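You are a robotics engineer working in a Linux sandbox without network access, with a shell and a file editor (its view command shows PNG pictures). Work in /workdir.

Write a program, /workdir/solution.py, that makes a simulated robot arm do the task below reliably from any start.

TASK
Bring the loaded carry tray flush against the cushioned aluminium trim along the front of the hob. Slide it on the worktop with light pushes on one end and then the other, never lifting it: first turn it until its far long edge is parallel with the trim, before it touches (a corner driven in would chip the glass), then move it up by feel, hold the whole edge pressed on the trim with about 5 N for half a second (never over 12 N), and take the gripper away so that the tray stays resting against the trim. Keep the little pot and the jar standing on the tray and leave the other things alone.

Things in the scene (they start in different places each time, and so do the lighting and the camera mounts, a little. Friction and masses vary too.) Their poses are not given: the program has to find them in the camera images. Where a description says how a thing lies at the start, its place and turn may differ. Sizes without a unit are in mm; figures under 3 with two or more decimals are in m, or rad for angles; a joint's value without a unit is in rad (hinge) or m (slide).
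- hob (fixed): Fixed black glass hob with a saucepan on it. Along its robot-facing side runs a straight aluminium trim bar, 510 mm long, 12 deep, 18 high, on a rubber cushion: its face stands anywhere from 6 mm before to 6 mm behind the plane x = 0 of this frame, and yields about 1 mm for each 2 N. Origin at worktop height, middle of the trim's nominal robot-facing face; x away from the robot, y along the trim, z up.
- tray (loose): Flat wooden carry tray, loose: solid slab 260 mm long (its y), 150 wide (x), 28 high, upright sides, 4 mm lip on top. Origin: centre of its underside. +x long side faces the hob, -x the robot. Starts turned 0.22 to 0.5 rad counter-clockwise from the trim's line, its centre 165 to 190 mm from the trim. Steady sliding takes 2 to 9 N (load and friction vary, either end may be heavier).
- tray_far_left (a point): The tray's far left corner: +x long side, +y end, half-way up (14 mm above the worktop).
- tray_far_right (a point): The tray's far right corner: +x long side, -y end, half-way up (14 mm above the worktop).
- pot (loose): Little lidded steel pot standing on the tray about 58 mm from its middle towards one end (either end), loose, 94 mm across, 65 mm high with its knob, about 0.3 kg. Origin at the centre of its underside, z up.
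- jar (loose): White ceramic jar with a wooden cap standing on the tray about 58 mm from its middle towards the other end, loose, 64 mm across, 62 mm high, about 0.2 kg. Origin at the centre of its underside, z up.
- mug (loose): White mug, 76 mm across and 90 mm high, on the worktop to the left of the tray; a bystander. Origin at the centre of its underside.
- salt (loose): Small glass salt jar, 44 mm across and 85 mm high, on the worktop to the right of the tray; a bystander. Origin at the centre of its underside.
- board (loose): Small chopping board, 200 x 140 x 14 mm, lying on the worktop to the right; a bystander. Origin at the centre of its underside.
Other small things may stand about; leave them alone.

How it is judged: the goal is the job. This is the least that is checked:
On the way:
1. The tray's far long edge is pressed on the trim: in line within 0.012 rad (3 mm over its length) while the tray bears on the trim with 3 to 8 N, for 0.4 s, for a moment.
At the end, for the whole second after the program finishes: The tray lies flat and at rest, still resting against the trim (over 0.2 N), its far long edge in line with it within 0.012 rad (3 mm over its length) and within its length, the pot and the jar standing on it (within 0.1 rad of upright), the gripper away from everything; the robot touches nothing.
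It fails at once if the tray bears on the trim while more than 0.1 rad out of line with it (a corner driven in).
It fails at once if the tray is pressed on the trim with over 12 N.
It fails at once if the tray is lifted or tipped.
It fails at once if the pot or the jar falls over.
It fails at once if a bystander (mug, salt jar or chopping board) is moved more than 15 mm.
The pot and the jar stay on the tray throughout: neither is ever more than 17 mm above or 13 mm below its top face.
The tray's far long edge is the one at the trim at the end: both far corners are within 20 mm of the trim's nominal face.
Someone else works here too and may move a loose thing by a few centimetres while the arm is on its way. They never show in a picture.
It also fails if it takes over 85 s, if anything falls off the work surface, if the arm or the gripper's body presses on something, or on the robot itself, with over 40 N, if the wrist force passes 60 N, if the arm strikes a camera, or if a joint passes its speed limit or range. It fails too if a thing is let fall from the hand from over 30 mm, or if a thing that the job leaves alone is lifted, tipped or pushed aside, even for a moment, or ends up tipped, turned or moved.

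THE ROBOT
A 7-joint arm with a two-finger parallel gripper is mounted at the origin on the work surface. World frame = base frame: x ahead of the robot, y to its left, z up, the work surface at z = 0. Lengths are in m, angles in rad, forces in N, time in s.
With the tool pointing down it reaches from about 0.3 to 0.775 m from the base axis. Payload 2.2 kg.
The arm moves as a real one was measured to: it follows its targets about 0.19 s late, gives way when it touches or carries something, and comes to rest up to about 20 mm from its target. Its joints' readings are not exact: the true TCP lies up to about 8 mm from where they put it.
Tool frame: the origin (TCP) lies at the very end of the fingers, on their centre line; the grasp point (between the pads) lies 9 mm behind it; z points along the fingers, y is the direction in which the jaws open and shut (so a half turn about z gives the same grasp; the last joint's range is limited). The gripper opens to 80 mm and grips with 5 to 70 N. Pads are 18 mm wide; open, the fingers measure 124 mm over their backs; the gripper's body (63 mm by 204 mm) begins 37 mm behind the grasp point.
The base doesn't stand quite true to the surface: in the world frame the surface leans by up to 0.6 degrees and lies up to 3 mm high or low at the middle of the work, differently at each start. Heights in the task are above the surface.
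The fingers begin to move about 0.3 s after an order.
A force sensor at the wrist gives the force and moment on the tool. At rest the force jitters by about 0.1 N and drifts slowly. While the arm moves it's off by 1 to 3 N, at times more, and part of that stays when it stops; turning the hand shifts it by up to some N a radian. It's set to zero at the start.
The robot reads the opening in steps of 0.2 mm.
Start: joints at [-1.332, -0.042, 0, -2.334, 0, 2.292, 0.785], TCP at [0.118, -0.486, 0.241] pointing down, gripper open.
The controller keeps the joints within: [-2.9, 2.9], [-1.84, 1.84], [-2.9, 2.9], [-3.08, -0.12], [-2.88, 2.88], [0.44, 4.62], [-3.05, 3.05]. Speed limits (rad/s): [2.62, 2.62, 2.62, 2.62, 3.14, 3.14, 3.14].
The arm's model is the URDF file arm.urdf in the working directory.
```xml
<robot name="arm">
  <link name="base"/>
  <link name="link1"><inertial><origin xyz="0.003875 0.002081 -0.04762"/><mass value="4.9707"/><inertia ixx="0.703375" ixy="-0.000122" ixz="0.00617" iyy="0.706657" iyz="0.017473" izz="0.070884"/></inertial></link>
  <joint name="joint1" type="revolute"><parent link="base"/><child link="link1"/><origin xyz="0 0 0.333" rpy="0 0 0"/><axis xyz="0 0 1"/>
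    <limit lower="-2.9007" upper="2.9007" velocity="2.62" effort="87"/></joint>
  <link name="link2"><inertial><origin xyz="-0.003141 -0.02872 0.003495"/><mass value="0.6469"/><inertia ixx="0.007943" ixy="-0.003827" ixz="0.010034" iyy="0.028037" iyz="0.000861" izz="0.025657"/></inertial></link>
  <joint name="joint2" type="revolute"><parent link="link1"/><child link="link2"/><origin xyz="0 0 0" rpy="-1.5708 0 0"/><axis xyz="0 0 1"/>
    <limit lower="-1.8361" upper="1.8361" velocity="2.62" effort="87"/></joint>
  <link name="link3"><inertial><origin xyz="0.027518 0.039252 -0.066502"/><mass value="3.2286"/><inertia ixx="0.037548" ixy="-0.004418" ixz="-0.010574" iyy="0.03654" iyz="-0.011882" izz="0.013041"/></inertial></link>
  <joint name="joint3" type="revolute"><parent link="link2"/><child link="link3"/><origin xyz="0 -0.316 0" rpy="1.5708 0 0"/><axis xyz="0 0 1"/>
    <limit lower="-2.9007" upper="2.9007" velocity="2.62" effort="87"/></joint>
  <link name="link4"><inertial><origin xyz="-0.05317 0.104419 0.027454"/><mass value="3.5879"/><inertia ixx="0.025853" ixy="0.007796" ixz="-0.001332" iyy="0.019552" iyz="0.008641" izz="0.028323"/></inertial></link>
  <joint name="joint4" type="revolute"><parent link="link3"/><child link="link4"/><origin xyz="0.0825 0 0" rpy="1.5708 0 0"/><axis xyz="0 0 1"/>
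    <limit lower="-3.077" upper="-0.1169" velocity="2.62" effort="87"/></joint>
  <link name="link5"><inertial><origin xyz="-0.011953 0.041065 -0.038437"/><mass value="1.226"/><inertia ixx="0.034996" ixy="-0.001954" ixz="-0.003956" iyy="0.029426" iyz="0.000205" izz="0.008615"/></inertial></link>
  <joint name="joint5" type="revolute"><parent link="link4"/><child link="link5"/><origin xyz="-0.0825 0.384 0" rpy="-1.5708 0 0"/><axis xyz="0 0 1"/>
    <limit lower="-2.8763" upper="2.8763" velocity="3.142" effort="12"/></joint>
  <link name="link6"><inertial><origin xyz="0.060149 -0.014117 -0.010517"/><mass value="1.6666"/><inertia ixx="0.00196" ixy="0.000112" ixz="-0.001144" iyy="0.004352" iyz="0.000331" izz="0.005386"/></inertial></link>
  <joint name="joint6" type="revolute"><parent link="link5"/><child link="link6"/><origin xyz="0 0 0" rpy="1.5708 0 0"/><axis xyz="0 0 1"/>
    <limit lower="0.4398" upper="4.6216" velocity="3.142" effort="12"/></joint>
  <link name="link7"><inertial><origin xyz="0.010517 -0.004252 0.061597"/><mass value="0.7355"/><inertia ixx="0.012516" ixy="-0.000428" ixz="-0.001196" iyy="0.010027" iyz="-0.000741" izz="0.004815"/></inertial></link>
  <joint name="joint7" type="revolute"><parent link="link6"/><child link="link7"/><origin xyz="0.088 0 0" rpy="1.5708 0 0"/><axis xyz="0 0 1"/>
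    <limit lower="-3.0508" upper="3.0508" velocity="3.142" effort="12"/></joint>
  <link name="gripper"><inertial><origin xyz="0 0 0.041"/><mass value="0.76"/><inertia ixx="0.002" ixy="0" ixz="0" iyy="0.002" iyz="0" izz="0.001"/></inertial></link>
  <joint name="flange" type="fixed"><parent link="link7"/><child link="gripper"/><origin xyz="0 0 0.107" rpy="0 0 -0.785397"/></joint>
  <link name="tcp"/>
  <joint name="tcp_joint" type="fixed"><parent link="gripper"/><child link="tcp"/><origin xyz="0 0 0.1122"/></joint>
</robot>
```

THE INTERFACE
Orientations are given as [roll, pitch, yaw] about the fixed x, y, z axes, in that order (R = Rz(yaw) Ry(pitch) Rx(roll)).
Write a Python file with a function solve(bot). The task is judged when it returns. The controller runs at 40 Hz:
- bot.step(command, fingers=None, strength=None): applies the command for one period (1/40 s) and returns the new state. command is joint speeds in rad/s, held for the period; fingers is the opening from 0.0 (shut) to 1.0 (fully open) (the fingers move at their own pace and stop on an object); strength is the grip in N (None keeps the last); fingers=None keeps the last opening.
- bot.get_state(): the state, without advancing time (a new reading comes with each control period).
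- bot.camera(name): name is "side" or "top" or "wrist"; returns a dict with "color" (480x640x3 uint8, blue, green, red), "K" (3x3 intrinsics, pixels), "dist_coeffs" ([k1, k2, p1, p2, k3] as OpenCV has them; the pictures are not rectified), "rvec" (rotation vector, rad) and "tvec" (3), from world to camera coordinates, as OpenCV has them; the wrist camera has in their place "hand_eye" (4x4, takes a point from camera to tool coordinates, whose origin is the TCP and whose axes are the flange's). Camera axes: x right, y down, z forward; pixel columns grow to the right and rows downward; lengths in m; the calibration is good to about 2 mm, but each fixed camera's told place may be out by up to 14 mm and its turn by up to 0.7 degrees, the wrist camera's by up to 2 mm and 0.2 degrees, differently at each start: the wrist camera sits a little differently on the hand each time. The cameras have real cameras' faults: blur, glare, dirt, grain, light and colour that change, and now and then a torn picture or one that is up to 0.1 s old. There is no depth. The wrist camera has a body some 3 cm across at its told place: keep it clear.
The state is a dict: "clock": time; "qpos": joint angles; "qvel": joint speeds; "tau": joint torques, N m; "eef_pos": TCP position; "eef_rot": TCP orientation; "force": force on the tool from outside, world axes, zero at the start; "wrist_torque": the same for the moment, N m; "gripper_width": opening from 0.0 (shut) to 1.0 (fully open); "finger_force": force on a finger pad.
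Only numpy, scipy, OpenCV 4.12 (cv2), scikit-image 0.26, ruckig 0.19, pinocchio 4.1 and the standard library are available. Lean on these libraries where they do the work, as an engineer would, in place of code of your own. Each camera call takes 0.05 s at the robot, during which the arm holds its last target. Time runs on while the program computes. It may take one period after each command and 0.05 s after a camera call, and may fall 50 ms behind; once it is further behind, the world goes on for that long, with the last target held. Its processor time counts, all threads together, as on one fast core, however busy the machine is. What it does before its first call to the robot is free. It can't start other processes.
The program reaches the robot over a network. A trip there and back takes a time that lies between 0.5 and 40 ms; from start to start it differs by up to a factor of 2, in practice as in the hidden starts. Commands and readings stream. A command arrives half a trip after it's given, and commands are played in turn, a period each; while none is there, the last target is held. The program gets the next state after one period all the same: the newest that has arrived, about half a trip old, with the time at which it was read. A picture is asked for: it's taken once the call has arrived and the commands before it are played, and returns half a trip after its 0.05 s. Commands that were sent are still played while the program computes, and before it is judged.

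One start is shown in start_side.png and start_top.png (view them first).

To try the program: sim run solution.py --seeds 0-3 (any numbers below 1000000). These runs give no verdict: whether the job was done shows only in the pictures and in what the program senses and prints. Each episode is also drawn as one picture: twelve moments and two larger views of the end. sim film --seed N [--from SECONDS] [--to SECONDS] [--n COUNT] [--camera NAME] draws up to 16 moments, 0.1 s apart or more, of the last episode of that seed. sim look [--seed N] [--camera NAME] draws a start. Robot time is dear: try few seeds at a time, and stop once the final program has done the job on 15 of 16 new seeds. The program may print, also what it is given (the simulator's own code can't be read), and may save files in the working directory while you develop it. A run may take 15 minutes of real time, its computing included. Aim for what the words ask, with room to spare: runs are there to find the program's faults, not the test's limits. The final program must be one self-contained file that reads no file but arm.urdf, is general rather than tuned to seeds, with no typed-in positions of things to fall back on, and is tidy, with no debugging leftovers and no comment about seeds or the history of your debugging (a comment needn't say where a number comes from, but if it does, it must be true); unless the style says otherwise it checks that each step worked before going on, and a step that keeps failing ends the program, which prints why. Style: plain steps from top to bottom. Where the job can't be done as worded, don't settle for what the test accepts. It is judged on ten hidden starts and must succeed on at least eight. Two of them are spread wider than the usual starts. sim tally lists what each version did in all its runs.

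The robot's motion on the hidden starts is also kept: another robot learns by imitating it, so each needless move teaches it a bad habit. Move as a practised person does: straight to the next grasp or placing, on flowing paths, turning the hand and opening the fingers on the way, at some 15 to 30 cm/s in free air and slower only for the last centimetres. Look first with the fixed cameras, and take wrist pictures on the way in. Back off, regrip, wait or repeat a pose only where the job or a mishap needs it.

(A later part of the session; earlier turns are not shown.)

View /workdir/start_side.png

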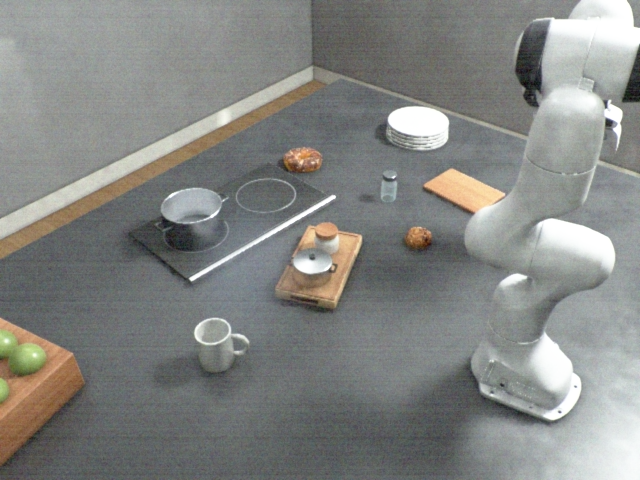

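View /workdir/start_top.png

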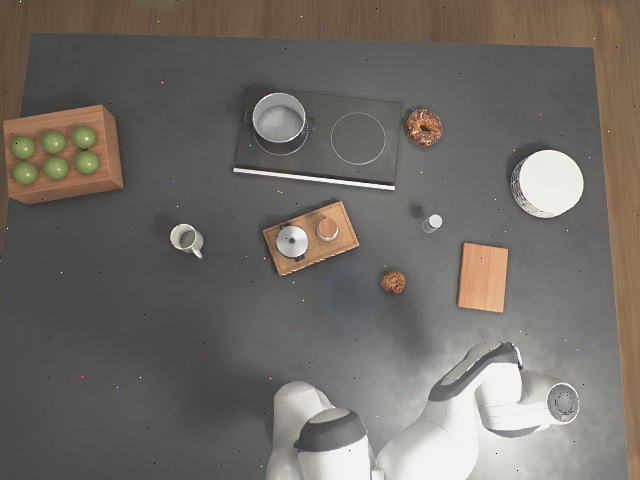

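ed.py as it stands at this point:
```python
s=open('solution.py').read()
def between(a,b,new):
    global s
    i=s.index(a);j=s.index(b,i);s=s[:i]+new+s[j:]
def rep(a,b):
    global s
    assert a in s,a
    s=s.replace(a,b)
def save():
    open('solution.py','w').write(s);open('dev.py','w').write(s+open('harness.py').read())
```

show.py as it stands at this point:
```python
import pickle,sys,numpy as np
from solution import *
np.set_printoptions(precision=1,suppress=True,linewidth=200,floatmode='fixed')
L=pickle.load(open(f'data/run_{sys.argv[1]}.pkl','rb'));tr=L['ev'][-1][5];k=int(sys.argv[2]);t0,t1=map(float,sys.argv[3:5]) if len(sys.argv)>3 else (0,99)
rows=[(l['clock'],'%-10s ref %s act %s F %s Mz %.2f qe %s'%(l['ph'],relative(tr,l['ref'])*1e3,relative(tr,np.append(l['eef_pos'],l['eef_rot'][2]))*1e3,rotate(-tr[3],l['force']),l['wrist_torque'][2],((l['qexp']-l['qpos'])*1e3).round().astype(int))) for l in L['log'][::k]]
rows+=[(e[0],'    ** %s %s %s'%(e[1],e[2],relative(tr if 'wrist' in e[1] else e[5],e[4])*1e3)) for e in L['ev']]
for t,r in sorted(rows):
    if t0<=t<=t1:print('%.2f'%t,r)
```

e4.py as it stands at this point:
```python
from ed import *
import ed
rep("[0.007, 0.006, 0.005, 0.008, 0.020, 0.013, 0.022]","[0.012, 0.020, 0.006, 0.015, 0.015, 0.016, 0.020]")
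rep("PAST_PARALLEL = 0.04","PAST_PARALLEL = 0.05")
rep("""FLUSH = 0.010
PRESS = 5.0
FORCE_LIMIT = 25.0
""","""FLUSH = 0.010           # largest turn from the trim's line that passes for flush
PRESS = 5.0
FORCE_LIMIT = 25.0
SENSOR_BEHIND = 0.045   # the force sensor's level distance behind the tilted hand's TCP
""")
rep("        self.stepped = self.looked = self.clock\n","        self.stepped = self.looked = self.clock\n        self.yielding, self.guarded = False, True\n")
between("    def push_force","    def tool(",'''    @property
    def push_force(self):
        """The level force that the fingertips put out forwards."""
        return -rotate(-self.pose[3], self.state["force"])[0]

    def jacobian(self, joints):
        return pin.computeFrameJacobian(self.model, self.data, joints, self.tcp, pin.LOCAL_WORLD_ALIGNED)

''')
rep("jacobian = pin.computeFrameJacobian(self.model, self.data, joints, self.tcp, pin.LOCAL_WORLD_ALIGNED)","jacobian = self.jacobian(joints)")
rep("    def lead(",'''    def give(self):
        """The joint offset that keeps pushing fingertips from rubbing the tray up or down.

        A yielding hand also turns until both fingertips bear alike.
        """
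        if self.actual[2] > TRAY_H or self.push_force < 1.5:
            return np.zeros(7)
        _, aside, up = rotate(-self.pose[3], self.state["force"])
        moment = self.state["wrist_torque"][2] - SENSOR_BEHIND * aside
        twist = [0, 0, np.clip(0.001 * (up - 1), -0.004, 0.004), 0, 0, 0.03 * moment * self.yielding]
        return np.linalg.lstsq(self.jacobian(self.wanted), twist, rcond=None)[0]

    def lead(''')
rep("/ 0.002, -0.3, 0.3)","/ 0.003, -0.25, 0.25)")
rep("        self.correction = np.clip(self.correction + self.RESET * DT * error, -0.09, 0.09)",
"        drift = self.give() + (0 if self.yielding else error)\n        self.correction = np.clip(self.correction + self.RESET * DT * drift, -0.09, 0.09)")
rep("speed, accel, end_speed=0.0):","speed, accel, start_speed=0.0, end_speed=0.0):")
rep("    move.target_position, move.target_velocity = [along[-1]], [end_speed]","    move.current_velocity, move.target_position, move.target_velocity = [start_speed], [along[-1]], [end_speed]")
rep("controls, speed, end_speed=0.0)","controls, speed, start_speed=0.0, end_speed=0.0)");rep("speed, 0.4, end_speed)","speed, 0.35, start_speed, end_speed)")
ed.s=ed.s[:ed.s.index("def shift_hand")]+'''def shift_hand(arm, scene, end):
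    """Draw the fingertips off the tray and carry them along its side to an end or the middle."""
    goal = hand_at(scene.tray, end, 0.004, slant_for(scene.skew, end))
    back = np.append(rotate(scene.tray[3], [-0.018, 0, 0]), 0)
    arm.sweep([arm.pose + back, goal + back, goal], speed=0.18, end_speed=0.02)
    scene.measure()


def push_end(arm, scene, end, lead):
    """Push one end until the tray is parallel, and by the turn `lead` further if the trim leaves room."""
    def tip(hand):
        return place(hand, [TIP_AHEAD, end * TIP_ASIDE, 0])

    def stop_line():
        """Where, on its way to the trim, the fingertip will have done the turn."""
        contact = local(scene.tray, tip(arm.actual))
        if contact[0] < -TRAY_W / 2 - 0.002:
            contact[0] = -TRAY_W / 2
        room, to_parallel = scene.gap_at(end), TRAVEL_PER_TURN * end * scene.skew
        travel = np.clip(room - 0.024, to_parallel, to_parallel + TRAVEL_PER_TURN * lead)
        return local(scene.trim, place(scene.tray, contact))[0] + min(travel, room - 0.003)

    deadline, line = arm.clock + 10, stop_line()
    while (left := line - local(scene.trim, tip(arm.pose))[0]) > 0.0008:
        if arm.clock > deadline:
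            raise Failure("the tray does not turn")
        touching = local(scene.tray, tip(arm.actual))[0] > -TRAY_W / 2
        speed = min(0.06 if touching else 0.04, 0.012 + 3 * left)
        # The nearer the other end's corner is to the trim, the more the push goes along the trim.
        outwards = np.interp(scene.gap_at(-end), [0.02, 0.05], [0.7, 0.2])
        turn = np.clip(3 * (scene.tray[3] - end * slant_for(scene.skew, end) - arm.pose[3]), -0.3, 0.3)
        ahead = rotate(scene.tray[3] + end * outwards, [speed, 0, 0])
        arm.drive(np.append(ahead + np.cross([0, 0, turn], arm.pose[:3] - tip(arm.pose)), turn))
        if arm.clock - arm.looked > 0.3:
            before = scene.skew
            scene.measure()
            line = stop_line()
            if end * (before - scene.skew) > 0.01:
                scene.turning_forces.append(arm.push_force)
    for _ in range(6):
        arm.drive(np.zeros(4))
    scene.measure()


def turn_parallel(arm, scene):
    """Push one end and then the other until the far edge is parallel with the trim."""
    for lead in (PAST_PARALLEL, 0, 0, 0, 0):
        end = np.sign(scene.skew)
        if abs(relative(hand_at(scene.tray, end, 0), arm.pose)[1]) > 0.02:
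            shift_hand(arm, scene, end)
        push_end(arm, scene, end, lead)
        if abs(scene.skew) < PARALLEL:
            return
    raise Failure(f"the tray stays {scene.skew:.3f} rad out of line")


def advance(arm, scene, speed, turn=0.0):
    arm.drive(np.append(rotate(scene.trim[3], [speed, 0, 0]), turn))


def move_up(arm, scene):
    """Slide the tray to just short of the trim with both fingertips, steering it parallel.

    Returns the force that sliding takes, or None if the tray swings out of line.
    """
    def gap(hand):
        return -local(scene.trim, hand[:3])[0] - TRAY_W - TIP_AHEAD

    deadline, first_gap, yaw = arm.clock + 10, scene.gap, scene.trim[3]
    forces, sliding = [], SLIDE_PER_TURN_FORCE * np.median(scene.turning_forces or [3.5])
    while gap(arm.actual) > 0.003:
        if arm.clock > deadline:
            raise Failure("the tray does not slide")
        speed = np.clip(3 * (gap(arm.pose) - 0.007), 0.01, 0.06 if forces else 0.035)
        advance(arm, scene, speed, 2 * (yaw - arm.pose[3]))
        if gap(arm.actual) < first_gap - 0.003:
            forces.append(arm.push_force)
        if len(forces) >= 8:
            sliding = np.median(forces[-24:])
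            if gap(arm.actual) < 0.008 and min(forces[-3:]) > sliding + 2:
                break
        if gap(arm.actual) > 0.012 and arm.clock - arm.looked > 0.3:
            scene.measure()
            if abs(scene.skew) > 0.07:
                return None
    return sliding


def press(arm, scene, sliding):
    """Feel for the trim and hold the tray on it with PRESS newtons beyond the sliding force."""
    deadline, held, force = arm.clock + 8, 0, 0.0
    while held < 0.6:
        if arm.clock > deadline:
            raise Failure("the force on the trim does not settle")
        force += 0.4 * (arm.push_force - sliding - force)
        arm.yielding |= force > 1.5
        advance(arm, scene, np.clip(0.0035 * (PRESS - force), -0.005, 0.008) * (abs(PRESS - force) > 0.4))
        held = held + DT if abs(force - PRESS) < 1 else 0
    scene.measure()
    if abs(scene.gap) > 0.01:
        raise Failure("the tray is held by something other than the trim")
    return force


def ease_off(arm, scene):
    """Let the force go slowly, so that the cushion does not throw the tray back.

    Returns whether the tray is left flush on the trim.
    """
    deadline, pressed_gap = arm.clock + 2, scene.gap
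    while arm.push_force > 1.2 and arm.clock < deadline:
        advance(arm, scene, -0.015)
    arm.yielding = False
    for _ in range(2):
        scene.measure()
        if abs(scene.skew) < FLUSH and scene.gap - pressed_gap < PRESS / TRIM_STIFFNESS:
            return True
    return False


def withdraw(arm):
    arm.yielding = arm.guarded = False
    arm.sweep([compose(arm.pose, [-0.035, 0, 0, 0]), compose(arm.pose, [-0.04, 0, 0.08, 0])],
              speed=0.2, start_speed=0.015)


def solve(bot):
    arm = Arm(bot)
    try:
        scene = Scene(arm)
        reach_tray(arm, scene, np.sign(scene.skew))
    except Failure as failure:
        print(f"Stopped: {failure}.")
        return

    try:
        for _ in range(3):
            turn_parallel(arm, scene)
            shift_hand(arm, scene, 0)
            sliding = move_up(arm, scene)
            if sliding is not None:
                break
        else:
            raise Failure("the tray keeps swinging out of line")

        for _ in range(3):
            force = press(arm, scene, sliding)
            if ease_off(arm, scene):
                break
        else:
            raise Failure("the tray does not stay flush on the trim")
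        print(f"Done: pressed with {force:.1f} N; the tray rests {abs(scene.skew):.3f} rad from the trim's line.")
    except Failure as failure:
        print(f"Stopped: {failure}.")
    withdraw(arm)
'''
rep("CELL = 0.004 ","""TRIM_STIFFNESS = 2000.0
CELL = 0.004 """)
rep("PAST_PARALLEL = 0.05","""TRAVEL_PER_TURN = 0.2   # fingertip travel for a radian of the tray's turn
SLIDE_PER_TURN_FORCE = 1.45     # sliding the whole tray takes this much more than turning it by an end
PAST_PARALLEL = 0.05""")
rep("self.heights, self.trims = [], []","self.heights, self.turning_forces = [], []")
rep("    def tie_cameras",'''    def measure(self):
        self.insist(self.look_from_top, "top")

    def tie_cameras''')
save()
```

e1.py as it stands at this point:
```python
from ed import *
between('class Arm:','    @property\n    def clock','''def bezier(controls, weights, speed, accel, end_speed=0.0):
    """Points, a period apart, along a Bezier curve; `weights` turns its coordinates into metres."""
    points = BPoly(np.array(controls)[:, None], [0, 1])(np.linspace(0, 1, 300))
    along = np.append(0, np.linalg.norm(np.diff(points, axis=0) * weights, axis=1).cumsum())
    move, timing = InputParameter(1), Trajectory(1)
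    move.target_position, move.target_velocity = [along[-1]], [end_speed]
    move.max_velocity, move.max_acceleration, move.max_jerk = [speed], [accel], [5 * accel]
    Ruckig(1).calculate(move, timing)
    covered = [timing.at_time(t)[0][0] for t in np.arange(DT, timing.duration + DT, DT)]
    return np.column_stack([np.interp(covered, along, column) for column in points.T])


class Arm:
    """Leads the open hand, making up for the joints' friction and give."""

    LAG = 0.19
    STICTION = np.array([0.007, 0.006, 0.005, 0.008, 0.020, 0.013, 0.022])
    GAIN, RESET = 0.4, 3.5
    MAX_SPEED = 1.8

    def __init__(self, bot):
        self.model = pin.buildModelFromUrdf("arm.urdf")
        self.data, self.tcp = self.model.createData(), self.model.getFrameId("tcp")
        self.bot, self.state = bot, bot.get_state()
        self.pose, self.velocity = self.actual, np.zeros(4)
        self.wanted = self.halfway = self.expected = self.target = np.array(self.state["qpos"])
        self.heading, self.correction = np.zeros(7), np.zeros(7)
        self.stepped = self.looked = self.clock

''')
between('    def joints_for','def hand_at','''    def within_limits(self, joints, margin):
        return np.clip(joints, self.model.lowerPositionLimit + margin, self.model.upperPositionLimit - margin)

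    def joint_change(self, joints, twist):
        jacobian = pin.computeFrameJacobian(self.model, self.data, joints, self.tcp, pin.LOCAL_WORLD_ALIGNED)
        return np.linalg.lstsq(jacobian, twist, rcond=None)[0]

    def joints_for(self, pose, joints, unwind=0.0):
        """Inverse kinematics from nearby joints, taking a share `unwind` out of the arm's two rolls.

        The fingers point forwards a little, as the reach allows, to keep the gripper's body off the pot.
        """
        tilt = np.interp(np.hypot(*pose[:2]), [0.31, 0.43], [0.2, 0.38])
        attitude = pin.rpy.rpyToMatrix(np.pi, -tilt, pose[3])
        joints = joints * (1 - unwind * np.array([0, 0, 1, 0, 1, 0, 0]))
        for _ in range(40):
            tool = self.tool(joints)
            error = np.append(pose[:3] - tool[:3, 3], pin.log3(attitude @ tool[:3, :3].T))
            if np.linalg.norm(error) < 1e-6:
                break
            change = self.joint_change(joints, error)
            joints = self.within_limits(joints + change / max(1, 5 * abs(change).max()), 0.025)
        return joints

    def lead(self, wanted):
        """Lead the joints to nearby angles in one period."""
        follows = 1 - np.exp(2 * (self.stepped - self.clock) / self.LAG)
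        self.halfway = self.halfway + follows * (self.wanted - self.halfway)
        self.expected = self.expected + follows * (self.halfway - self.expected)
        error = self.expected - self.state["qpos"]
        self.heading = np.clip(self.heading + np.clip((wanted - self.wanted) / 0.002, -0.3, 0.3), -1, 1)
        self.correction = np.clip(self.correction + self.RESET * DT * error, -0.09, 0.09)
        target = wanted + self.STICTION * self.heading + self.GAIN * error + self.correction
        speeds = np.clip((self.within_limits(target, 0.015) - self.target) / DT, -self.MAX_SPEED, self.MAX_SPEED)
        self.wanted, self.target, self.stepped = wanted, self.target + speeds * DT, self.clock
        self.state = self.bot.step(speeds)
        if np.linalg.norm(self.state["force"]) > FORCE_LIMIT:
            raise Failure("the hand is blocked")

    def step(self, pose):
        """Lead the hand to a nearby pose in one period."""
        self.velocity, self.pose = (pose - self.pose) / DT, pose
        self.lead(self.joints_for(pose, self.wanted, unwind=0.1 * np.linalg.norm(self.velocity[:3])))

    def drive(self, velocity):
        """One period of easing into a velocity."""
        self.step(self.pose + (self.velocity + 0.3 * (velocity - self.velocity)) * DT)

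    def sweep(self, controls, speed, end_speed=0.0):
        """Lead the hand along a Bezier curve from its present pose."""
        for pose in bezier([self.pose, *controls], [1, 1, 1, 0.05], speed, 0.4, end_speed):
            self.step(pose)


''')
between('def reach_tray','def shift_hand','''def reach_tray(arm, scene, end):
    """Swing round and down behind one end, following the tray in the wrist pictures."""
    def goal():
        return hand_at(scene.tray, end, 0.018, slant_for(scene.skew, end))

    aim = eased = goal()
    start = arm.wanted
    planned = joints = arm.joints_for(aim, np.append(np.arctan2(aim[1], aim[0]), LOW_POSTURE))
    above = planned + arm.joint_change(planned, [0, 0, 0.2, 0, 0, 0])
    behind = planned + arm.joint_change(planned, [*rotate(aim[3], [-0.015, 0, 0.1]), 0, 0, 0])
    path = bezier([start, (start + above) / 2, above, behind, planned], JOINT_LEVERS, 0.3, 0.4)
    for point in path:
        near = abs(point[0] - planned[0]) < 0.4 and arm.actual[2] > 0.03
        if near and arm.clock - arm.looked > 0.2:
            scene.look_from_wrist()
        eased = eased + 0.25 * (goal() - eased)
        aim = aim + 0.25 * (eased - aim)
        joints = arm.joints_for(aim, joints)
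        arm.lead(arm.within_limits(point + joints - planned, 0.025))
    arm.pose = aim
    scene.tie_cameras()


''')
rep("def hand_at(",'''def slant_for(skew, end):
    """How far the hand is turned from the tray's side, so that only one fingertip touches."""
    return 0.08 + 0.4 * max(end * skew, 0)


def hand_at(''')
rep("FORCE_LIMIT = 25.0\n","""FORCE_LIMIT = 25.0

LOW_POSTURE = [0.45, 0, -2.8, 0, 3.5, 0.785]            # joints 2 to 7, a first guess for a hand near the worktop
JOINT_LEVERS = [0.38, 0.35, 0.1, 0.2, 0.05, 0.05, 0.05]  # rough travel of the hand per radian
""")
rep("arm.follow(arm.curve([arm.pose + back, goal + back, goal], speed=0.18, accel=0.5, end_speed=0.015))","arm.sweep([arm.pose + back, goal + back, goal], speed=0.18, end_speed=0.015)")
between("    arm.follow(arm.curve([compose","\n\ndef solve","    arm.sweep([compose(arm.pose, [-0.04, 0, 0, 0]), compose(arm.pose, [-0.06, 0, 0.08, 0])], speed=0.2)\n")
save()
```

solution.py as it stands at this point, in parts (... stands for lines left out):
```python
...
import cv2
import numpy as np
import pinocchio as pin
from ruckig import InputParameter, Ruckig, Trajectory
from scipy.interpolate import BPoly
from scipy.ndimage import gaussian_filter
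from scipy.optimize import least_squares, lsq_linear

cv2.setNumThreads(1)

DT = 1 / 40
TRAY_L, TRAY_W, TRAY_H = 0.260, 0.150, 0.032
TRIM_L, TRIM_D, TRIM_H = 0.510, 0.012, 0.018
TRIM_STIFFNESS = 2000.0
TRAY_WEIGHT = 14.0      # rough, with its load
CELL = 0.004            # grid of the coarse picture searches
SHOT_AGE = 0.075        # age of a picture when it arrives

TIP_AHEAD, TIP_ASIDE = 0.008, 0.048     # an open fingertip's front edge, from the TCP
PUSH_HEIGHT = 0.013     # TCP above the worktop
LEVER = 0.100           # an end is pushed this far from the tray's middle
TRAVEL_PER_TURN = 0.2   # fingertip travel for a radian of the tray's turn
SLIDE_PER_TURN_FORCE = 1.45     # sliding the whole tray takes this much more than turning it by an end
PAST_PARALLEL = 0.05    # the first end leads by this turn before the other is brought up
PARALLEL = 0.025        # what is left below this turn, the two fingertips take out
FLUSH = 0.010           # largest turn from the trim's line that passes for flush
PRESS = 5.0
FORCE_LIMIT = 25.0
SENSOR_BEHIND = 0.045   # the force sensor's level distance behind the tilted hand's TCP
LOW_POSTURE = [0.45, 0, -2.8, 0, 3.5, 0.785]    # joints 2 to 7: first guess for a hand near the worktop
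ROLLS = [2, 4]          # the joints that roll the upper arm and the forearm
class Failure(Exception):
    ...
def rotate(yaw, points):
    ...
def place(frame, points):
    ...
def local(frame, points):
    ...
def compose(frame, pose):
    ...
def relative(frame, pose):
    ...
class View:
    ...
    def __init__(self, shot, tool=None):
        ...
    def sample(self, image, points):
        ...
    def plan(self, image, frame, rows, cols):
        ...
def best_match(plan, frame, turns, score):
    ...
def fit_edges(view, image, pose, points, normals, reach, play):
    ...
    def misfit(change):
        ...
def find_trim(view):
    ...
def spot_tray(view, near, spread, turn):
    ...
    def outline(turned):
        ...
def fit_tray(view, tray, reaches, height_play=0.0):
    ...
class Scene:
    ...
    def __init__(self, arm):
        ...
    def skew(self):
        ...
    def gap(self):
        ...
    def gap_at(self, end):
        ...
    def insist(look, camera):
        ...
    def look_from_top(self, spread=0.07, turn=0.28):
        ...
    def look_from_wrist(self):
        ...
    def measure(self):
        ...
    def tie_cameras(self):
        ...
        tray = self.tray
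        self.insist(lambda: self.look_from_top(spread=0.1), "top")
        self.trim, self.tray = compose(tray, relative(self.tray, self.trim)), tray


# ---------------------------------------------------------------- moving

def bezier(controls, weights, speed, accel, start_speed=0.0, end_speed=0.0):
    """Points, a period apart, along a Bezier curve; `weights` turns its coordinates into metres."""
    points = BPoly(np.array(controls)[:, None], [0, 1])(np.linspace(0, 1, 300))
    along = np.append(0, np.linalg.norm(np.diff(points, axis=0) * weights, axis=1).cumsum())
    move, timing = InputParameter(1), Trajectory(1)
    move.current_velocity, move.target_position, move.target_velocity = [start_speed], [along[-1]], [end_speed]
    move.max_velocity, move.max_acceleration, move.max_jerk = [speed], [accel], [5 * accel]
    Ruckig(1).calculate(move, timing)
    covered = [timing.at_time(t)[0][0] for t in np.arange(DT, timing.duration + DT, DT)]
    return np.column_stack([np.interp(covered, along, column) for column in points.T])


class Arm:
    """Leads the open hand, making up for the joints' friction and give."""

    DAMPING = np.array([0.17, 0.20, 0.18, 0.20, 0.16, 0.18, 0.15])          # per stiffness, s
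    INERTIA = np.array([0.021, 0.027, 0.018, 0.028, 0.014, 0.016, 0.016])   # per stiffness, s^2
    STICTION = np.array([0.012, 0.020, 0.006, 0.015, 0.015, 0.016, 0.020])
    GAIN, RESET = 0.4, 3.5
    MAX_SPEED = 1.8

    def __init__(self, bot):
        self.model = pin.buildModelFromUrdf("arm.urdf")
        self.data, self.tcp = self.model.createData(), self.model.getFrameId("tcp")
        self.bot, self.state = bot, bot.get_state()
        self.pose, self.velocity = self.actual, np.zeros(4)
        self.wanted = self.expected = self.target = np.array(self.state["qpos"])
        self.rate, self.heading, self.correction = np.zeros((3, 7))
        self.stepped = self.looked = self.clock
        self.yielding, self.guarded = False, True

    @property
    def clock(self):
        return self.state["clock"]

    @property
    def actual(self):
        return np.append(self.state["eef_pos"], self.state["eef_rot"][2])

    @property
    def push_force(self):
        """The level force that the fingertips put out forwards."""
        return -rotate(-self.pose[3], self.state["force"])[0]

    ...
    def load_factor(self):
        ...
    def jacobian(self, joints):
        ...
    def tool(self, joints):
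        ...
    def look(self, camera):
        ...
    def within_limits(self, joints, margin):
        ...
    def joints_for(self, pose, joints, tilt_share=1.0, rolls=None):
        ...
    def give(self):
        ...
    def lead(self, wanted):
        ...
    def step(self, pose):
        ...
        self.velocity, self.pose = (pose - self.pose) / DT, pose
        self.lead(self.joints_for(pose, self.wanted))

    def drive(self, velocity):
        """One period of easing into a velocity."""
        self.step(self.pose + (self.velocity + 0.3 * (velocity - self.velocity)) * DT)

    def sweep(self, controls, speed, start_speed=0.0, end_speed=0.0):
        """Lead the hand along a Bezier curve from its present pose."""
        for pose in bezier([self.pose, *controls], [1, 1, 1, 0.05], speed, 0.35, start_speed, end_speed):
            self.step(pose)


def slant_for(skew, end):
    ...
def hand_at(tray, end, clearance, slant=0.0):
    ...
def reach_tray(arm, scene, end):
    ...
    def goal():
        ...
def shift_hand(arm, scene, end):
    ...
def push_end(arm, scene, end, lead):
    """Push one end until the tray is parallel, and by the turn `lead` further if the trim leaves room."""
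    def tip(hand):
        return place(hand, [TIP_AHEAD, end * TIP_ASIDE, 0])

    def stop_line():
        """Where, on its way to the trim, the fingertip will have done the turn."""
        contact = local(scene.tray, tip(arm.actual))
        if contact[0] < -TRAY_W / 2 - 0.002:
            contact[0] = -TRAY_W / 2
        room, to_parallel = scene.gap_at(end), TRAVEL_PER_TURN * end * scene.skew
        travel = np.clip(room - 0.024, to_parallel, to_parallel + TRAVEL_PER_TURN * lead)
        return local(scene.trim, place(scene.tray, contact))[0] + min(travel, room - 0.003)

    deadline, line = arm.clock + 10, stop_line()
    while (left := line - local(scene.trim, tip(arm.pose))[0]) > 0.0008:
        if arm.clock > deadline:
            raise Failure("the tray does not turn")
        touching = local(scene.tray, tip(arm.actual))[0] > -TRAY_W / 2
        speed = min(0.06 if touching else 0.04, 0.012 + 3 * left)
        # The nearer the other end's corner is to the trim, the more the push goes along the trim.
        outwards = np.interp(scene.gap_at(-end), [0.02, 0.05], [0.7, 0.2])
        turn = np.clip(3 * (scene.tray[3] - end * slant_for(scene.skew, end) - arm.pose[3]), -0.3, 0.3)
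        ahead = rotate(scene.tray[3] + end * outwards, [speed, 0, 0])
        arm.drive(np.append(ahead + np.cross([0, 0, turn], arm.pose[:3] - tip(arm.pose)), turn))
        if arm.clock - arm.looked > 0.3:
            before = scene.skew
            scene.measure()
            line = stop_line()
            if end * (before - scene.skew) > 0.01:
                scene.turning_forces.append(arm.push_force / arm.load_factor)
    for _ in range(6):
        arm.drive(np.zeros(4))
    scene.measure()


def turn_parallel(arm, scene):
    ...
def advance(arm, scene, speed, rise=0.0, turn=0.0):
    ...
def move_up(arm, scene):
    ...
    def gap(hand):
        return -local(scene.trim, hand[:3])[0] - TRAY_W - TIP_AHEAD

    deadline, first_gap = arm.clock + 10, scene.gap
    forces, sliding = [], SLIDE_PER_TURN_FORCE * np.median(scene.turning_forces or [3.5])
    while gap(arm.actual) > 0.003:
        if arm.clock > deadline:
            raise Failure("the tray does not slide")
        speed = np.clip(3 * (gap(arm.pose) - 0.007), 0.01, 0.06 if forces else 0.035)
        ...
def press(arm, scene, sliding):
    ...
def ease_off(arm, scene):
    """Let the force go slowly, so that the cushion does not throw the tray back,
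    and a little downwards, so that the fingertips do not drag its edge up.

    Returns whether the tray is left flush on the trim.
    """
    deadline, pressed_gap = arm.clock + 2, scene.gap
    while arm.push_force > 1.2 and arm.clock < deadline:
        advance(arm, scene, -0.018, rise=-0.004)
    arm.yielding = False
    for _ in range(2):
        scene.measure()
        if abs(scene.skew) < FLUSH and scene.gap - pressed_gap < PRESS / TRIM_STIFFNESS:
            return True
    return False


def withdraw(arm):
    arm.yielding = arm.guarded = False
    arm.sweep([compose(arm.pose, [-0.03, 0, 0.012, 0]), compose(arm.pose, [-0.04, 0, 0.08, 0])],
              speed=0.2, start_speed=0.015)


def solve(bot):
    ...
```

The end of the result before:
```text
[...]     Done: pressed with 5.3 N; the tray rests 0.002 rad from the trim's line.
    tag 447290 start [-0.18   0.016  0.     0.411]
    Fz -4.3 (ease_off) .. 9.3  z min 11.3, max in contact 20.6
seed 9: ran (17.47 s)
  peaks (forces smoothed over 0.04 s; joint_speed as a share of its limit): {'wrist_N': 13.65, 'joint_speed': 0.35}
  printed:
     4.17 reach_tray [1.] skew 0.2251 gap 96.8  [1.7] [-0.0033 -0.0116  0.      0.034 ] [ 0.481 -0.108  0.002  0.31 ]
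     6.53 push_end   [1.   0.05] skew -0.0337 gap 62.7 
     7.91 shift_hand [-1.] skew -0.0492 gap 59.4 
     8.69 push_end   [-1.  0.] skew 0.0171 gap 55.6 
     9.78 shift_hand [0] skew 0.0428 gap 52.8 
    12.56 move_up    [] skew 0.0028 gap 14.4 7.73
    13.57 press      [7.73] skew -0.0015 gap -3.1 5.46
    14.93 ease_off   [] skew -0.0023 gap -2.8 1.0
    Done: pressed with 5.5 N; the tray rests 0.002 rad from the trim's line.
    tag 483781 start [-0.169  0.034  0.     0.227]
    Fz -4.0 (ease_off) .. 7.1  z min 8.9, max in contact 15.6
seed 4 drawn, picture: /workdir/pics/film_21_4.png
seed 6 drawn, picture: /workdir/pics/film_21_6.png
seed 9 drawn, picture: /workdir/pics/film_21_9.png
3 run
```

```bash
cd /workdir; cat > e6.py <<'E'
from ed import *
rep("TRAY_WEIGHT = 14.0","TRAY_WEIGHT = 11.0")
rep("    def sweep(",'''    def halt(self):
        """Stop where the hand is, dropping the way by which it trails."""
        self.pose, self.velocity = np.array([*self.actual[:2], *self.pose[2:]]), np.zeros(4)
        self.wanted = self.expected = self.joints_for(self.pose, self.wanted)
        self.rate = np.zeros(7)

    def relax(self):
        """Take the force off the fingertips over about a second.

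        Only the elbow folds, which draws them back and slightly down. The shoulder is just relieved
        of its load: if it turned, they would drag the tray's edge up.
        """
        deadline, least = self.clock + 3, self.push_force
        while least > 1.2 and self.clock < deadline:
            relief = max(least - self.push_force, 0)
            least -= relief
            self.correction[1] -= self.SHOULDER_GIVE * relief
            if self.heading[3] > -1:
                self.heading[3] -= 0.07 * DT / self.STICTION[3]
            else:
                self.correction[3] -= 0.05 * DT
            self.lead(self.wanted)
        self.halt()
        self.correction = self.target - self.wanted - self.STICTION * self.heading
        self.yielding = False

    def sweep(''')
rep("    MAX_SPEED = 1.8\n","    SHOULDER_GIVE = 0.0028  # rad of joint 2 per newton of push\n    MAX_SPEED = 1.8\n")
between('    """Let the force go slowly',"    for _ in range(2):",'''    """Let the force go slowly, so that the cushion does not throw the tray back.

    Returns whether the tray is left flush on the trim.
    """
    pressed_gap = scene.gap
    arm.relax()
''')
between("    deadline, line = arm.clock + 10","        # The nearer",'''    def way_left(hand):
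        return line - local(scene.trim, tip(hand))[0]

    deadline, line = arm.clock + 10, stop_line()
    while way_left(arm.actual) > arm.coasting:
        if arm.clock > deadline:
            raise Failure("the tray does not turn")
        touching = local(scene.tray, tip(arm.actual))[0] > -TRAY_W / 2
        speed = np.clip(0.012 + 3 * way_left(arm.pose), 0.012, 0.06 if touching else 0.04)
''')
rep("    for _ in range(6):\n        arm.drive(np.zeros(4))\n","    arm.halt()\n    for _ in range(3):\n        arm.step(arm.pose)\n")
rep("    @property\n    def push_force",'''    @property
    def coasting(self):
        """How far the hand would run on if halted now."""
        return 0.12 * np.linalg.norm(self.jacobian(self.wanted)[:2] @ self.state["qvel"])

    @property
    def push_force''')
rep(",\n              speed=0.2, start_speed=0.015)",", speed=0.2)")
rep("speed, accel, start_speed=0.0, end_speed=0.0):","speed, accel, end_speed=0.0):")
rep("    move.current_velocity, move.target_position, move.target_velocity = [start_speed], [along[-1]], [end_speed]","    move.target_position, move.target_velocity = [along[-1]], [end_speed]")
rep("controls, speed, start_speed=0.0, end_speed=0.0)","controls, speed, end_speed=0.0)");rep("speed, 0.35, start_speed, end_speed)","speed, 0.35, end_speed)")
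rep("np.clip(3 * (gap(arm.pose) - 0.007), 0.01,","np.clip(2.5 * (gap(arm.pose) - 0.006), 0.012,")
save()
E
python3 e6.py; sim run dev.py --seeds 6,9;  python3 show.py 447290 5 7 99
```

```text
seed 6: ran (19.92 s)
  peaks (forces smoothed over 0.04 s; joint_speed as a share of its limit): {'wrist_N': 13.18, 'joint_speed': 0.35}
  printed:
     4.52 reach_tray [1.] skew 0.4104 gap 112.4  [4.3 3.4 6.1] [0.0096 0.0132 0.     0.0225] [0.5   0.068 0.004 0.416]
     7.75 push_end   [1.   0.05] skew -0.0458 gap 58.1 
     9.14 shift_hand [-1.] skew -0.0526 gap 57.5 
    10.17 push_end   [-1.  0.] skew -0.0010 gap 51.9 
    11.28 shift_hand [0] skew 0.0009 gap 51.3 
    13.62 move_up    [] skew 0.0034 gap 18.3 6.92
    15.58 press      [6.92] skew -0.0021 gap -0.6 5.09
    17.32 ease_off   [] skew -0.0033 gap -0.7 1.0
    Done: pressed with 5.1 N; the tray rests 0.003 rad from the trim's line.
    tag 447290 start [-0.18   0.016  0.     0.411]
    Fz -3.9 (ease_off) .. 6.8  z min 11.3, max in contact 25.6
seed 9: ran (21.38 s)
  peaks (forces smoothed over 0.04 s; joint_speed as a share of its limit): {'wrist_N': 16.07, 'joint_speed': 0.35}
  printed:
     4.17 reach_tray [1.] skew 0.2251 gap 96.8  [1.7] [-0.0033 -0.0116  0.      0.034 ] [ 0.481 -0.108  0.002  0.31 ]
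     6.68 push_end   [1.   0.05] skew -0.0495 gap 60.7 
     8.07 shift_hand [-1.] skew -0.0660 gap 59.1 
     9.16 push_end   [-1.  0.] skew 0.0360 gap 51.4 
    10.55 shift_hand [1.] skew 0.0526 gap 49.5 
    11.59 push_end   [1. 0.] skew -0.0022 gap 44.7 
    12.71 shift_hand [0] skew -0.0078 gap 43.7 
    15.19 move_up    [] skew 0.0033 gap 10.9 7.47
    17.38 press      [7.47] skew -0.0051 gap -3.1 4.54
    18.80 ease_off   [] skew -0.0084 gap -3.0 1.0
    Done: pressed with 4.5 N; the tray rests 0.008 rad from the trim's line.
    tag 483781 start [-0.169  0.034  0.     0.227]
    Fz -3.5 (move_up) .. 8.1  z min 8.9, max in contact 17.2
seed 6 drawn, picture: /workdir/pics/film_23_6.png
seed 9 drawn, picture: /workdir/pics/film_23_9.png
2 run
7.06 push_end   ref [-217.6   76.3   17.3    7.2] act [-227.1   72.1   16.8   29.3] F [-6.8 -0.4  0.6] Mz -0.13 qe [-1  2  1  4 -4  3 -4]
7.15     ** look_from_top True [-143.5   19.3    4.3   17.2]
7.25 push_end   ref [-214.7   77.5   17.3  -14.3] act [-217.9   76.2   17.0   -2.7] F [-5.6 -1.1 -0.2] Mz -0.30 qe [-7 -1  5 -6 -9 10 -4]
7.38 push_end   ref [-212.6   78.4   17.3  -34.3] act [-215.1   77.3   16.8  -17.6] F [-6.7 -0.9  1.6] Mz -0.16 qe [-3 -3  2 -4 -5  1 -5]
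7.53     ** look_from_top True [-135.3   21.1    4.3  -27.3]
7.56 push_end   ref [-211.2   79.0   17.3  -49.0] act [-212.7   78.8   17.0  -36.9] F [-5.2 -1.5 -0.6] Mz -0.09 qe [-2 -2  1 -2 -4 -1  0]
7.68 push_end   ref [-211.8   79.3   17.3  -56.2] act [-210.4   80.1   17.0  -48.6] F [-4.8 -0.7 -0.2] Mz -0.10 qe [ 7 -2 -5 -4  7 -1  4]
7.75     ** look_from_top True [-133.0   21.5    4.3  -45.8]
7.88 shift_hand ref [-212.3   79.3   17.3  -56.2] act [-209.3   81.0   16.8  -62.1] F [-4.5 -1.1  0.6] Mz -0.08 qe [-9 -6  4 -9 -9  1 -3]
8.00 shift_hand ref [-215.9   77.7   17.3  -54.4] act [-209.3   80.9   16.8  -62.2] F [-4.4 -1.0  0.6] Mz -0.03 qe [ -9  -7   5 -10  -9   2  -3]
8.12 shift_hand ref [-221.2   70.2   17.3  -46.5] act [-209.4   80.7   17.0  -61.9] F [-3.3  0.4 -1.3] Mz 0.06 qe [-14  -8   9 -14 -12   5  -3]
8.25 shift_hand ref [-226.5   56.4   17.3  -32.3] act [-209.9   79.6   18.8  -47.1] F [-1.5  1.7 -1.6] Mz 0.02 qe [-16  -9  10 -17  -6  -3  -4]
8.38 shift_hand ref [-231.1   37.6   17.3  -13.1] act [-212.6   70.8   20.6  -25.3] F [-1.2  1.0  0.3] Mz 0.04 qe [ -5  -7   4 -14   9 -14  -5]
8.50 shift_hand ref [-234.1   17.0   17.3    8.0] act [-218.1   49.7   20.3   -5.2] F [-0.9  0.7 -0.1] Mz 0.01 qe [ 14  -4  -1  -7  16 -15   2]
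8.62 shift_hand ref [-235.1   -2.0   17.3   27.3] act [-224.8   23.8   19.2   14.0] F [-1.0 -0.5 -0.2] Mz -0.03 qe [ 27  -2  -1  -2  20 -10   8]
8.75 shift_hand ref [-234.0  -16.1   17.3   41.6] act [-230.3    1.7   19.0   33.1] F [-1.2 -0.8  0.3] Mz -0.05 qe [28  1  0  0 22 -6  9]
8.88 shift_hand ref [-231.3  -24.4   17.3   49.8] act [-233.0  -13.6   19.5   48.9] F [-1.4 -1.0 -0.1] Mz -0.05 qe [18  4 -1 -1 18 -2  7]
9.00 shift_hand ref [-228.2  -27.0   17.3   52.4] act [-232.1  -22.6   20.1   58.1] F [-0.6  0.0 -0.0] Mz -0.03 qe [ 7  5 -3 -3 12 -1  5]
9.14     ** look_from_top True [-132.4   21.6    4.3  -52.6]
9.19 push_end   ref [-226.1  -27.4   17.3   52.3] act [-233.4  -29.0   18.3   58.2] F [-0.8 -0.9 -0.1] Mz -0.02 qe [ 0  7 -3  6  5  0  4]
9.32 push_end   ref [-222.1  -28.4   17.3   51.2] act [-234.2  -29.4   16.1   57.6] F [-0.6 -0.6  0.3] Mz -0.02 qe [ 0  5 -3 13  4 -1  5]
9.44 push_end   ref [-217.6  -29.6   17.3   50.2] act [-232.4  -29.7   13.6   57.1] F [-0.9 -0.3 -0.4] Mz -0.01 qe [ 4 -2 -4 13  4 -2  6]
9.51     ** look_from_top True [-132.3   21.7    4.3  -54.4]
9.63 push_end   ref [-214.2  -30.4   17.3   49.3] act [-223.3  -31.3   12.8   53.4] F [-5.0  0.4  3.0] Mz -0.18 qe [ 9 -8 -3  2  2  1  7]
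9.76 push_end   ref [-211.9  -31.0   17.3   48.5] act [-222.8  -31.5   12.8   52.9] F [-6.2 -0.0  3.2] Mz -0.26 qe [ 7 -5 -3 10  1 -3  7]
9.90     ** look_from_top True [-131.3   21.7    4.3  -42.7]
9.95 push_end   ref [-210.3  -31.4   17.3   48.5] act [-219.3  -32.5   13.3   50.8] F [-4.4 -1.2 -2.5] Mz -0.26 qe [ 5 -3 -2 11 -1  1  7]
10.07 push_end   ref [-216.5  -33.0   17.3   49.4] act [-214.6  -33.1   14.4   49.7] F [-3.9 -0.5 -1.6] Mz -0.24 qe [  0  -6  -2 -13  -7  21   5]
10.17     ** look_from_top True [-126.9   23.1    4.3   -1.0]
10.27 shift_hand ref [-216.8  -33.0   17.3   49.4] act [-212.7  -33.2   15.1   52.8] F [-3.5 -0.2 -0.1] Mz -0.14 qe [  2  -6  -2 -17  -1  22   5]
10.39 shift_hand ref [-219.7  -32.3   17.3   48.8] act [-213.0  -33.2   15.0   53.7] F [-1.7 -0.5 -0.6] Mz -0.07 qe [  2  -6  -2 -17   0  22   5]
10.52 shift_hand ref [-225.2  -26.5   17.3   43.6] act [-213.7  -33.0   16.9   53.8] F [-0.2 -0.0 -0.2] Mz -0.04 qe [  5  -7  -2 -12   3   0   5]
10.64 shift_hand ref [-228.5  -13.9   17.3   32.3] act [-216.4  -31.2   20.6   41.1] F [-1.1 -1.7  0.3] Mz -0.03 qe [ 12  -6  -5  -1   9 -31   0]
10.77 shift_hand ref [-228.1    1.1   17.3   18.8] act [-221.0  -23.8   23.0    9.8] F [-1.5 -1.7 -0.6] Mz -0.08 qe [ 11   4  -6   6   2 -30 -12]
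10.89 shift_hand ref [-224.5   14.1   17.3    7.1] act [-223.7   -7.5   23.8   -3.9] F [-0.6 -0.9  1.0] Mz -0.04 qe [ -4   8  -4   5  -8 -25 -14]
11.02 shift_hand ref [-219.1   21.3   17.3    0.7] act [-229.4   11.5   19.3   -7.1] F [-1.6  0.6  0.2] Mz -0.00 qe [-20   8  -1   4 -15   2 -15]
11.14 shift_hand ref [-215.2   23.0   17.3   -0.9] act [-230.4   24.4   15.5   -7.7] F [-0.6  0.8 -0.1] Mz 0.01 qe [-24   4   1   3 -14  13 -16]
11.28     ** look_from_top True [-126.3   23.1    4.3    0.9]
11.33 move_up    ref [-212.9   23.1   17.3   -0.9] act [-221.1   24.8   14.3  -12.4] F [-0.6 -0.0  0.0] Mz -0.03 qe [ -5  -5   5   1  -4   1 -14]
11.46 move_up    ref [-209.1   23.1   17.3   -0.8] act [-216.7   22.2   14.1  -16.9] F [-0.9 -0.4  0.2] Mz -0.04 qe [ -4  -7  10   2  -4  -2 -15]
11.58 move_up    ref [-204.8   23.1   17.3   -0.6] act [-213.3   23.3   14.7  -14.6] F [-0.8 -0.3 -0.1] Mz -0.02 qe [ -9  -5   9   3  -6  -1 -14]
11.67     ** look_from_top True [-126.7   23.1    4.3    3.2]
11.77 move_up    ref [-200.4   23.1   17.3   -0.4] act [-208.6   24.2   15.6    4.4] F [-5.4  0.4  3.6] Mz -0.00 qe [-15  -1   8   3  -9   5   3]
11.89 move_up    ref [-196.1   23.1   17.3   -0.3] act [-208.5   24.1   15.5    9.2] F [-8.3  0.8  4.6] Mz -0.09 qe [-16   1   7  11  -7  -1   5]
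12.06     ** look_from_top True [-125.6   22.9    4.3    4.7]
12.08 move_up    ref [-191.7   23.1   17.3   -0.2] act [-205.6   23.1   15.7   13.6] F [-9.3  1.1  2.5] Mz 0.04 qe [-9  7  4 19  3 -1  4]
12.21 move_up    ref [-185.4   23.1   17.3   -0.2] act [-199.5   21.1   16.3   15.2] F [-5.6  0.9 -3.0] Mz 0.11 qe [ 0  9  3 13  8 13 10]
12.33 move_up    ref [-179.1   23.1   17.3   -0.1] act [-191.2   19.2   16.6   11.5] F [-4.8  0.3 -3.0] Mz 0.11 qe [ 8  6  2  3  8 17 12]
12.43     ** look_from_top True [-106.3   19.6    4.3   16.7]
12.53 move_up    ref [-174.2   23.1   17.3   -0.1] act [-179.5   19.1   16.0    6.9] F [-6.5 -0.4  1.3] Mz -0.05 qe [11 -4 -1 -6  6  2 10]
12.65 move_up    ref [-170.9   23.1   17.3   -0.1] act [-176.7   19.6   16.1    6.7] F [-7.3 -1.6  1.1] Mz -0.19 qe [10 -3 -2  0  5 -4  9]
12.82     ** look_from_top True [-93.3  20.5   4.3   3.4]
12.84 move_up    ref [-168.6   23.1   17.3   -0.1] act [-173.0   20.7   16.4    6.0] F [-6.9 -1.4 -1.1] Mz -0.26 qe [ 9  1 -4  4  4  1  8]
12.97 move_up    ref [-166.9   23.1   17.3   -0.0] act [-169.6   21.3   16.5    5.7] F [-6.3 -1.4 -0.7] Mz -0.23 qe [ 9  0 -4  1  4  2  7]
13.09 move_up    ref [-165.4   23.1   17.3   -0.0] act [-167.2   21.8   16.3    5.8] F [-6.9 -1.5  0.4] Mz -0.24 qe [ 9 -3 -4 -1  4 -1  7]
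13.22 move_up    ref [-163.9   23.1   17.3   -0.0] act [-165.7   22.0   16.3    5.7] F [-6.9 -1.2  0.4] Mz -0.22 qe [ 8 -4 -5 -1  3 -3  7]
13.34 move_up    ref [-162.4   23.1   17.3   -0.0] act [-164.3   22.2   16.3    5.5] F [-6.8 -1.6  0.1] Mz -0.24 qe [ 8 -4 -5 -2  3 -3  6]
13.47 move_up    ref [-160.9   23.1   17.3   -0.0] act [-162.9   22.3   16.3    5.1] F [-7.1 -1.2  0.0] Mz -0.21 qe [ 8 -3 -5 -2  3 -2  6]
13.59 move_up    ref [-159.4   23.1   17.3   -0.0] act [-161.3   22.5   16.3    4.8] F [-7.0 -1.1  0.2] Mz -0.20 qe [ 8 -3 -5 -3  2 -1  6]
13.72 press      ref [-158.1   23.1   17.3   -0.0] act [-159.9   22.6   16.3    4.5] F [-7.1 -1.3  0.3] Mz -0.16 qe [ 7 -3 -5 -3  2 -1  6]
13.84 press      ref [-157.1   23.1   17.3   -0.0] act [-158.7   22.7   16.3    4.3] F [-7.3 -1.0  0.9] Mz -0.15 qe [ 7 -3 -5 -2  2 -2  5]
13.97 press      ref [-156.1   23.1   17.3   -0.0] act [-158.1   22.7   16.3    4.1] F [-8.4 -1.1  1.1] Mz -0.18 qe [ 6 -2 -5  0  2 -1  5]
14.09 press      ref [-155.1   23.1   17.3   -0.0] act [-157.9   22.7   16.3    4.1] F [-8.7 -0.9  1.0] Mz -0.19 qe [ 5 -1 -4  2  1 -2  4]
14.22 press      ref [-154.1   23.1   17.3   -0.0] act [-157.4   22.9   16.4    3.0] F [-8.7 -0.7  0.6] Mz -0.18 qe [ 2  0 -2  3  1  0  2]
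14.34 press      ref [-153.1   23.1   17.3   -0.0] act [-156.7   23.2   16.4    1.1] F [-10.2  -0.6   1.6] Mz -0.23 qe [ 1  1 -1  3  1  3  0]
14.47 press      ref [-152.1   23.1   17.3   -0.0] act [-156.6   23.2   16.4    0.4] F [-10.6  -0.6   1.5] Mz -0.21 qe [ 0  2  0  6  1  2 -1]
14.59 press      ref [-151.1   23.1   17.3   -0.0] act [-156.4   23.1   16.4   -0.2] F [-11.0  -0.6   1.7] Mz -0.19 qe [-2  3  1  8  1  2 -2]
14.72 press      ref [-150.2   23.1   17.3   -0.0] act [-156.0   23.1   16.4   -0.9] F [-11.7  -0.8   2.0] Mz -0.19 qe [-4  4  2  9  0  3 -4]
14.84 press      ref [-149.5   23.1   17.3   -0.0] act [-155.8   23.1   16.4   -1.4] F [-12.3  -0.9   2.3] Mz -0.18 qe [-6  5  4 11  0  4 -5]
14.97 press      ref [-149.0   23.1   17.3   -0.0] act [-155.5   23.1   16.4   -1.9] F [-12.8  -0.9   2.5] Mz -0.17 qe [-8  6  5 13  0  5 -6]
15.09 press      ref [-148.6   23.1   17.3   -0.0] act [-155.3   23.1   16.5   -2.4] F [-13.0  -1.0   2.6] Mz -0.17 qe [-9  7  6 14  0  5 -7]
15.22 press      ref [-148.3   23.1   17.3   -0.0] act [-155.2   23.1   16.4   -2.7] F [-13.2  -1.0   2.6] Mz -0.13 qe [-11   8   7  15   0   6  -8]
15.34 press      ref [-148.3   23.1   17.3   -0.0] act [-155.1   23.1   16.4   -2.9] F [-13.5  -1.1   2.6] Mz -0.12 qe [-12   8   9  15  -1   7  -8]
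15.47 press      ref [-148.3   23.1   17.3   -0.0] act [-155.0   23.1   16.5   -3.1] F [-13.6  -1.1   2.4] Mz -0.07 qe [-14   8   9  15  -1   7  -8]
15.58     ** look_from_top True [-74.4  23.6   4.3  -2.1]
15.66 ease_off   ref [-148.3   23.1   17.3   -0.0] act [-154.9   23.1   16.5   -3.2] F [-13.6  -1.1   2.5] Mz -0.05 qe [-15   9  11  15  -2   8  -8]
15.78 ease_off   ref [-148.3   23.1   17.3   -0.0] act [-155.0   23.1   16.4   -3.1] F [-12.4  -0.8   2.6] Mz -0.05 qe [-15   8  11  15  -2   8  -8]
15.91 ease_off   ref [-148.3   23.1   17.3   -0.0] act [-155.1   23.1   16.3   -3.3] F [-11.4  -0.4   2.7] Mz -0.03 qe [-16   8  11  15  -2   9  -8]
16.03 ease_off   ref [-148.3   23.1   17.3   -0.0] act [-155.1   23.1   16.3   -3.2] F [-10.5  -0.3   2.9] Mz -0.01 qe [-16   8  12  15  -3   9  -8]
16.16 ease_off   ref [-148.3   23.1   17.3   -0.0] act [-155.2   23.0   16.3   -3.3] F [-10.1  -0.1   3.0] Mz -0.00 qe [-17   8  12  15  -3  10  -8]
16.28 ease_off   ref [-148.3   23.1   17.3   -0.0] act [-155.3   23.0   16.2   -3.3] F [-9.2 -0.0  3.1] Mz 0.01 qe [-18   8  13  15  -4  10  -8]
16.41 ease_off   ref [-148.3   23.1   17.3   -0.0] act [-155.4   23.0   16.3   -3.3] F [-8.1  0.2  2.3] Mz 0.03 qe [-19   9  14  15  -4  12  -8]
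16.53 ease_off   ref [-148.3   23.1   17.3   -0.0] act [-155.5   23.0   16.3   -3.1] F [-7.0  0.2  1.5] Mz 0.04 qe [-19  10  14  15  -4  14  -8]
16.66 ease_off   ref [-148.3   23.1   17.3   -0.0] act [-155.6   23.0   16.4   -3.2] F [-5.6  0.6  0.6] Mz 0.07 qe [-19  10  14  15  -4  14  -8]
16.78 ease_off   ref [-148.3   23.1   17.3   -0.0] act [-155.7   22.9   16.4   -3.2] F [-4.4  0.6  0.0] Mz 0.08 qe [-19  10  14  16  -4  14  -8]
16.91 ease_off   ref [-148.3   23.1   17.3   -0.0] act [-155.9   22.9   16.4   -3.3] F [-3.1  0.8 -0.3] Mz 0.08 qe [-19  11  14  16  -4  14  -8]
17.03 ease_off   ref [-148.3   23.1   17.3   -0.0] act [-156.0   22.8   16.4   -3.4] F [-2.2  0.7 -0.5] Mz 0.11 qe [-19  11  14  17  -4  14  -8]
17.16 ease_off   ref [-148.3   23.1   17.3   -0.0] act [-156.3   22.5   16.4   -3.7] F [-1.3  0.5 -0.2] Mz 0.06 qe [-19  11  15  17  -4  14  -8]
17.32     ** look_from_top True [-74.3  23.6   4.3  -3.3]
17.35 ease_off   ref [-156.6   21.4   17.3   -0.0] act [-157.2   20.2   16.3   -5.8] F [-0.7  0.1 -0.3] Mz -0.02 qe [-24   2  22  -6  -5  32  -8]
17.48 ease_off   ref [-157.5   21.4   17.7   -0.0] act [-158.6   19.5   15.7   -6.2] F [-0.7  0.4 -0.5] Mz -0.01 qe [-24   3  23  -3  -5  32  -8]
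17.60 ease_off   ref [-161.9   21.4   20.0   -0.0] act [-157.3   20.1   18.1   -6.3] F [-1.2 -0.6 -1.2] Mz -0.06 qe [-23   6  22  -4  -5  29  -8]
17.73 ease_off   ref [-170.0   21.4   26.5   -0.0] act [-155.5   23.3   25.6   -4.5] F [-3.6 -1.0 -2.8] Mz -0.10 qe [-22  15  17  -1  -4  12  -8]
17.85 ease_off   ref [-179.2   21.4   39.0   -0.0] act [-155.8   28.5   36.5   -9.1] F [-0.2  0.4  0.4] Mz 0.02 qe [-16  23   3   1 -10 -14  -8]
17.98 ease_off   ref [-186.8   21.4   55.6   -0.0] act [-163.4   29.3   43.1  -15.7] F [-0.4 -0.3  0.3] Mz -0.02 qe [ -7  20  -7   0 -13 -18 -10]
18.10 ease_off   ref [-191.8   21.4   72.5   -0.0] act [-177.6   26.2   47.1  -18.4] F [-0.7 -0.8 -1.0] Mz -0.01 qe [  5   7 -15   4  -7 -19 -15]
18.23 ease_off   ref [-194.7   21.4   85.9   -0.0] act [-188.7   21.8   56.5  -17.6] F [-1.3 -0.6 -1.1] Mz -0.04 qe [  5  -3  -8   3  -1 -12 -18]
18.35 ease_off   ref [-196.1   21.4   94.0   -0.0] act [-193.9   20.5   72.7  -12.3] F [-1.2 -0.9 -0.1] Mz -0.04 qe [ -4  -1   4  -1  -2   1 -13]
18.48 ease_off   ref [-196.5   21.4   97.0   -0.0] act [-197.3   23.0   89.4   -7.0] F [-0.5  0.2  0.7] Mz -0.01 qe [-11  10   8  -1  -5  12  -7]
18.60 ease_off   ref [-196.6   21.4   97.3   -0.0] act [-201.4   25.1   99.7   -3.5] F [-0.4  0.2  0.3] Mz -0.01 qe [-8 20  5  8 -4 14 -5]
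```

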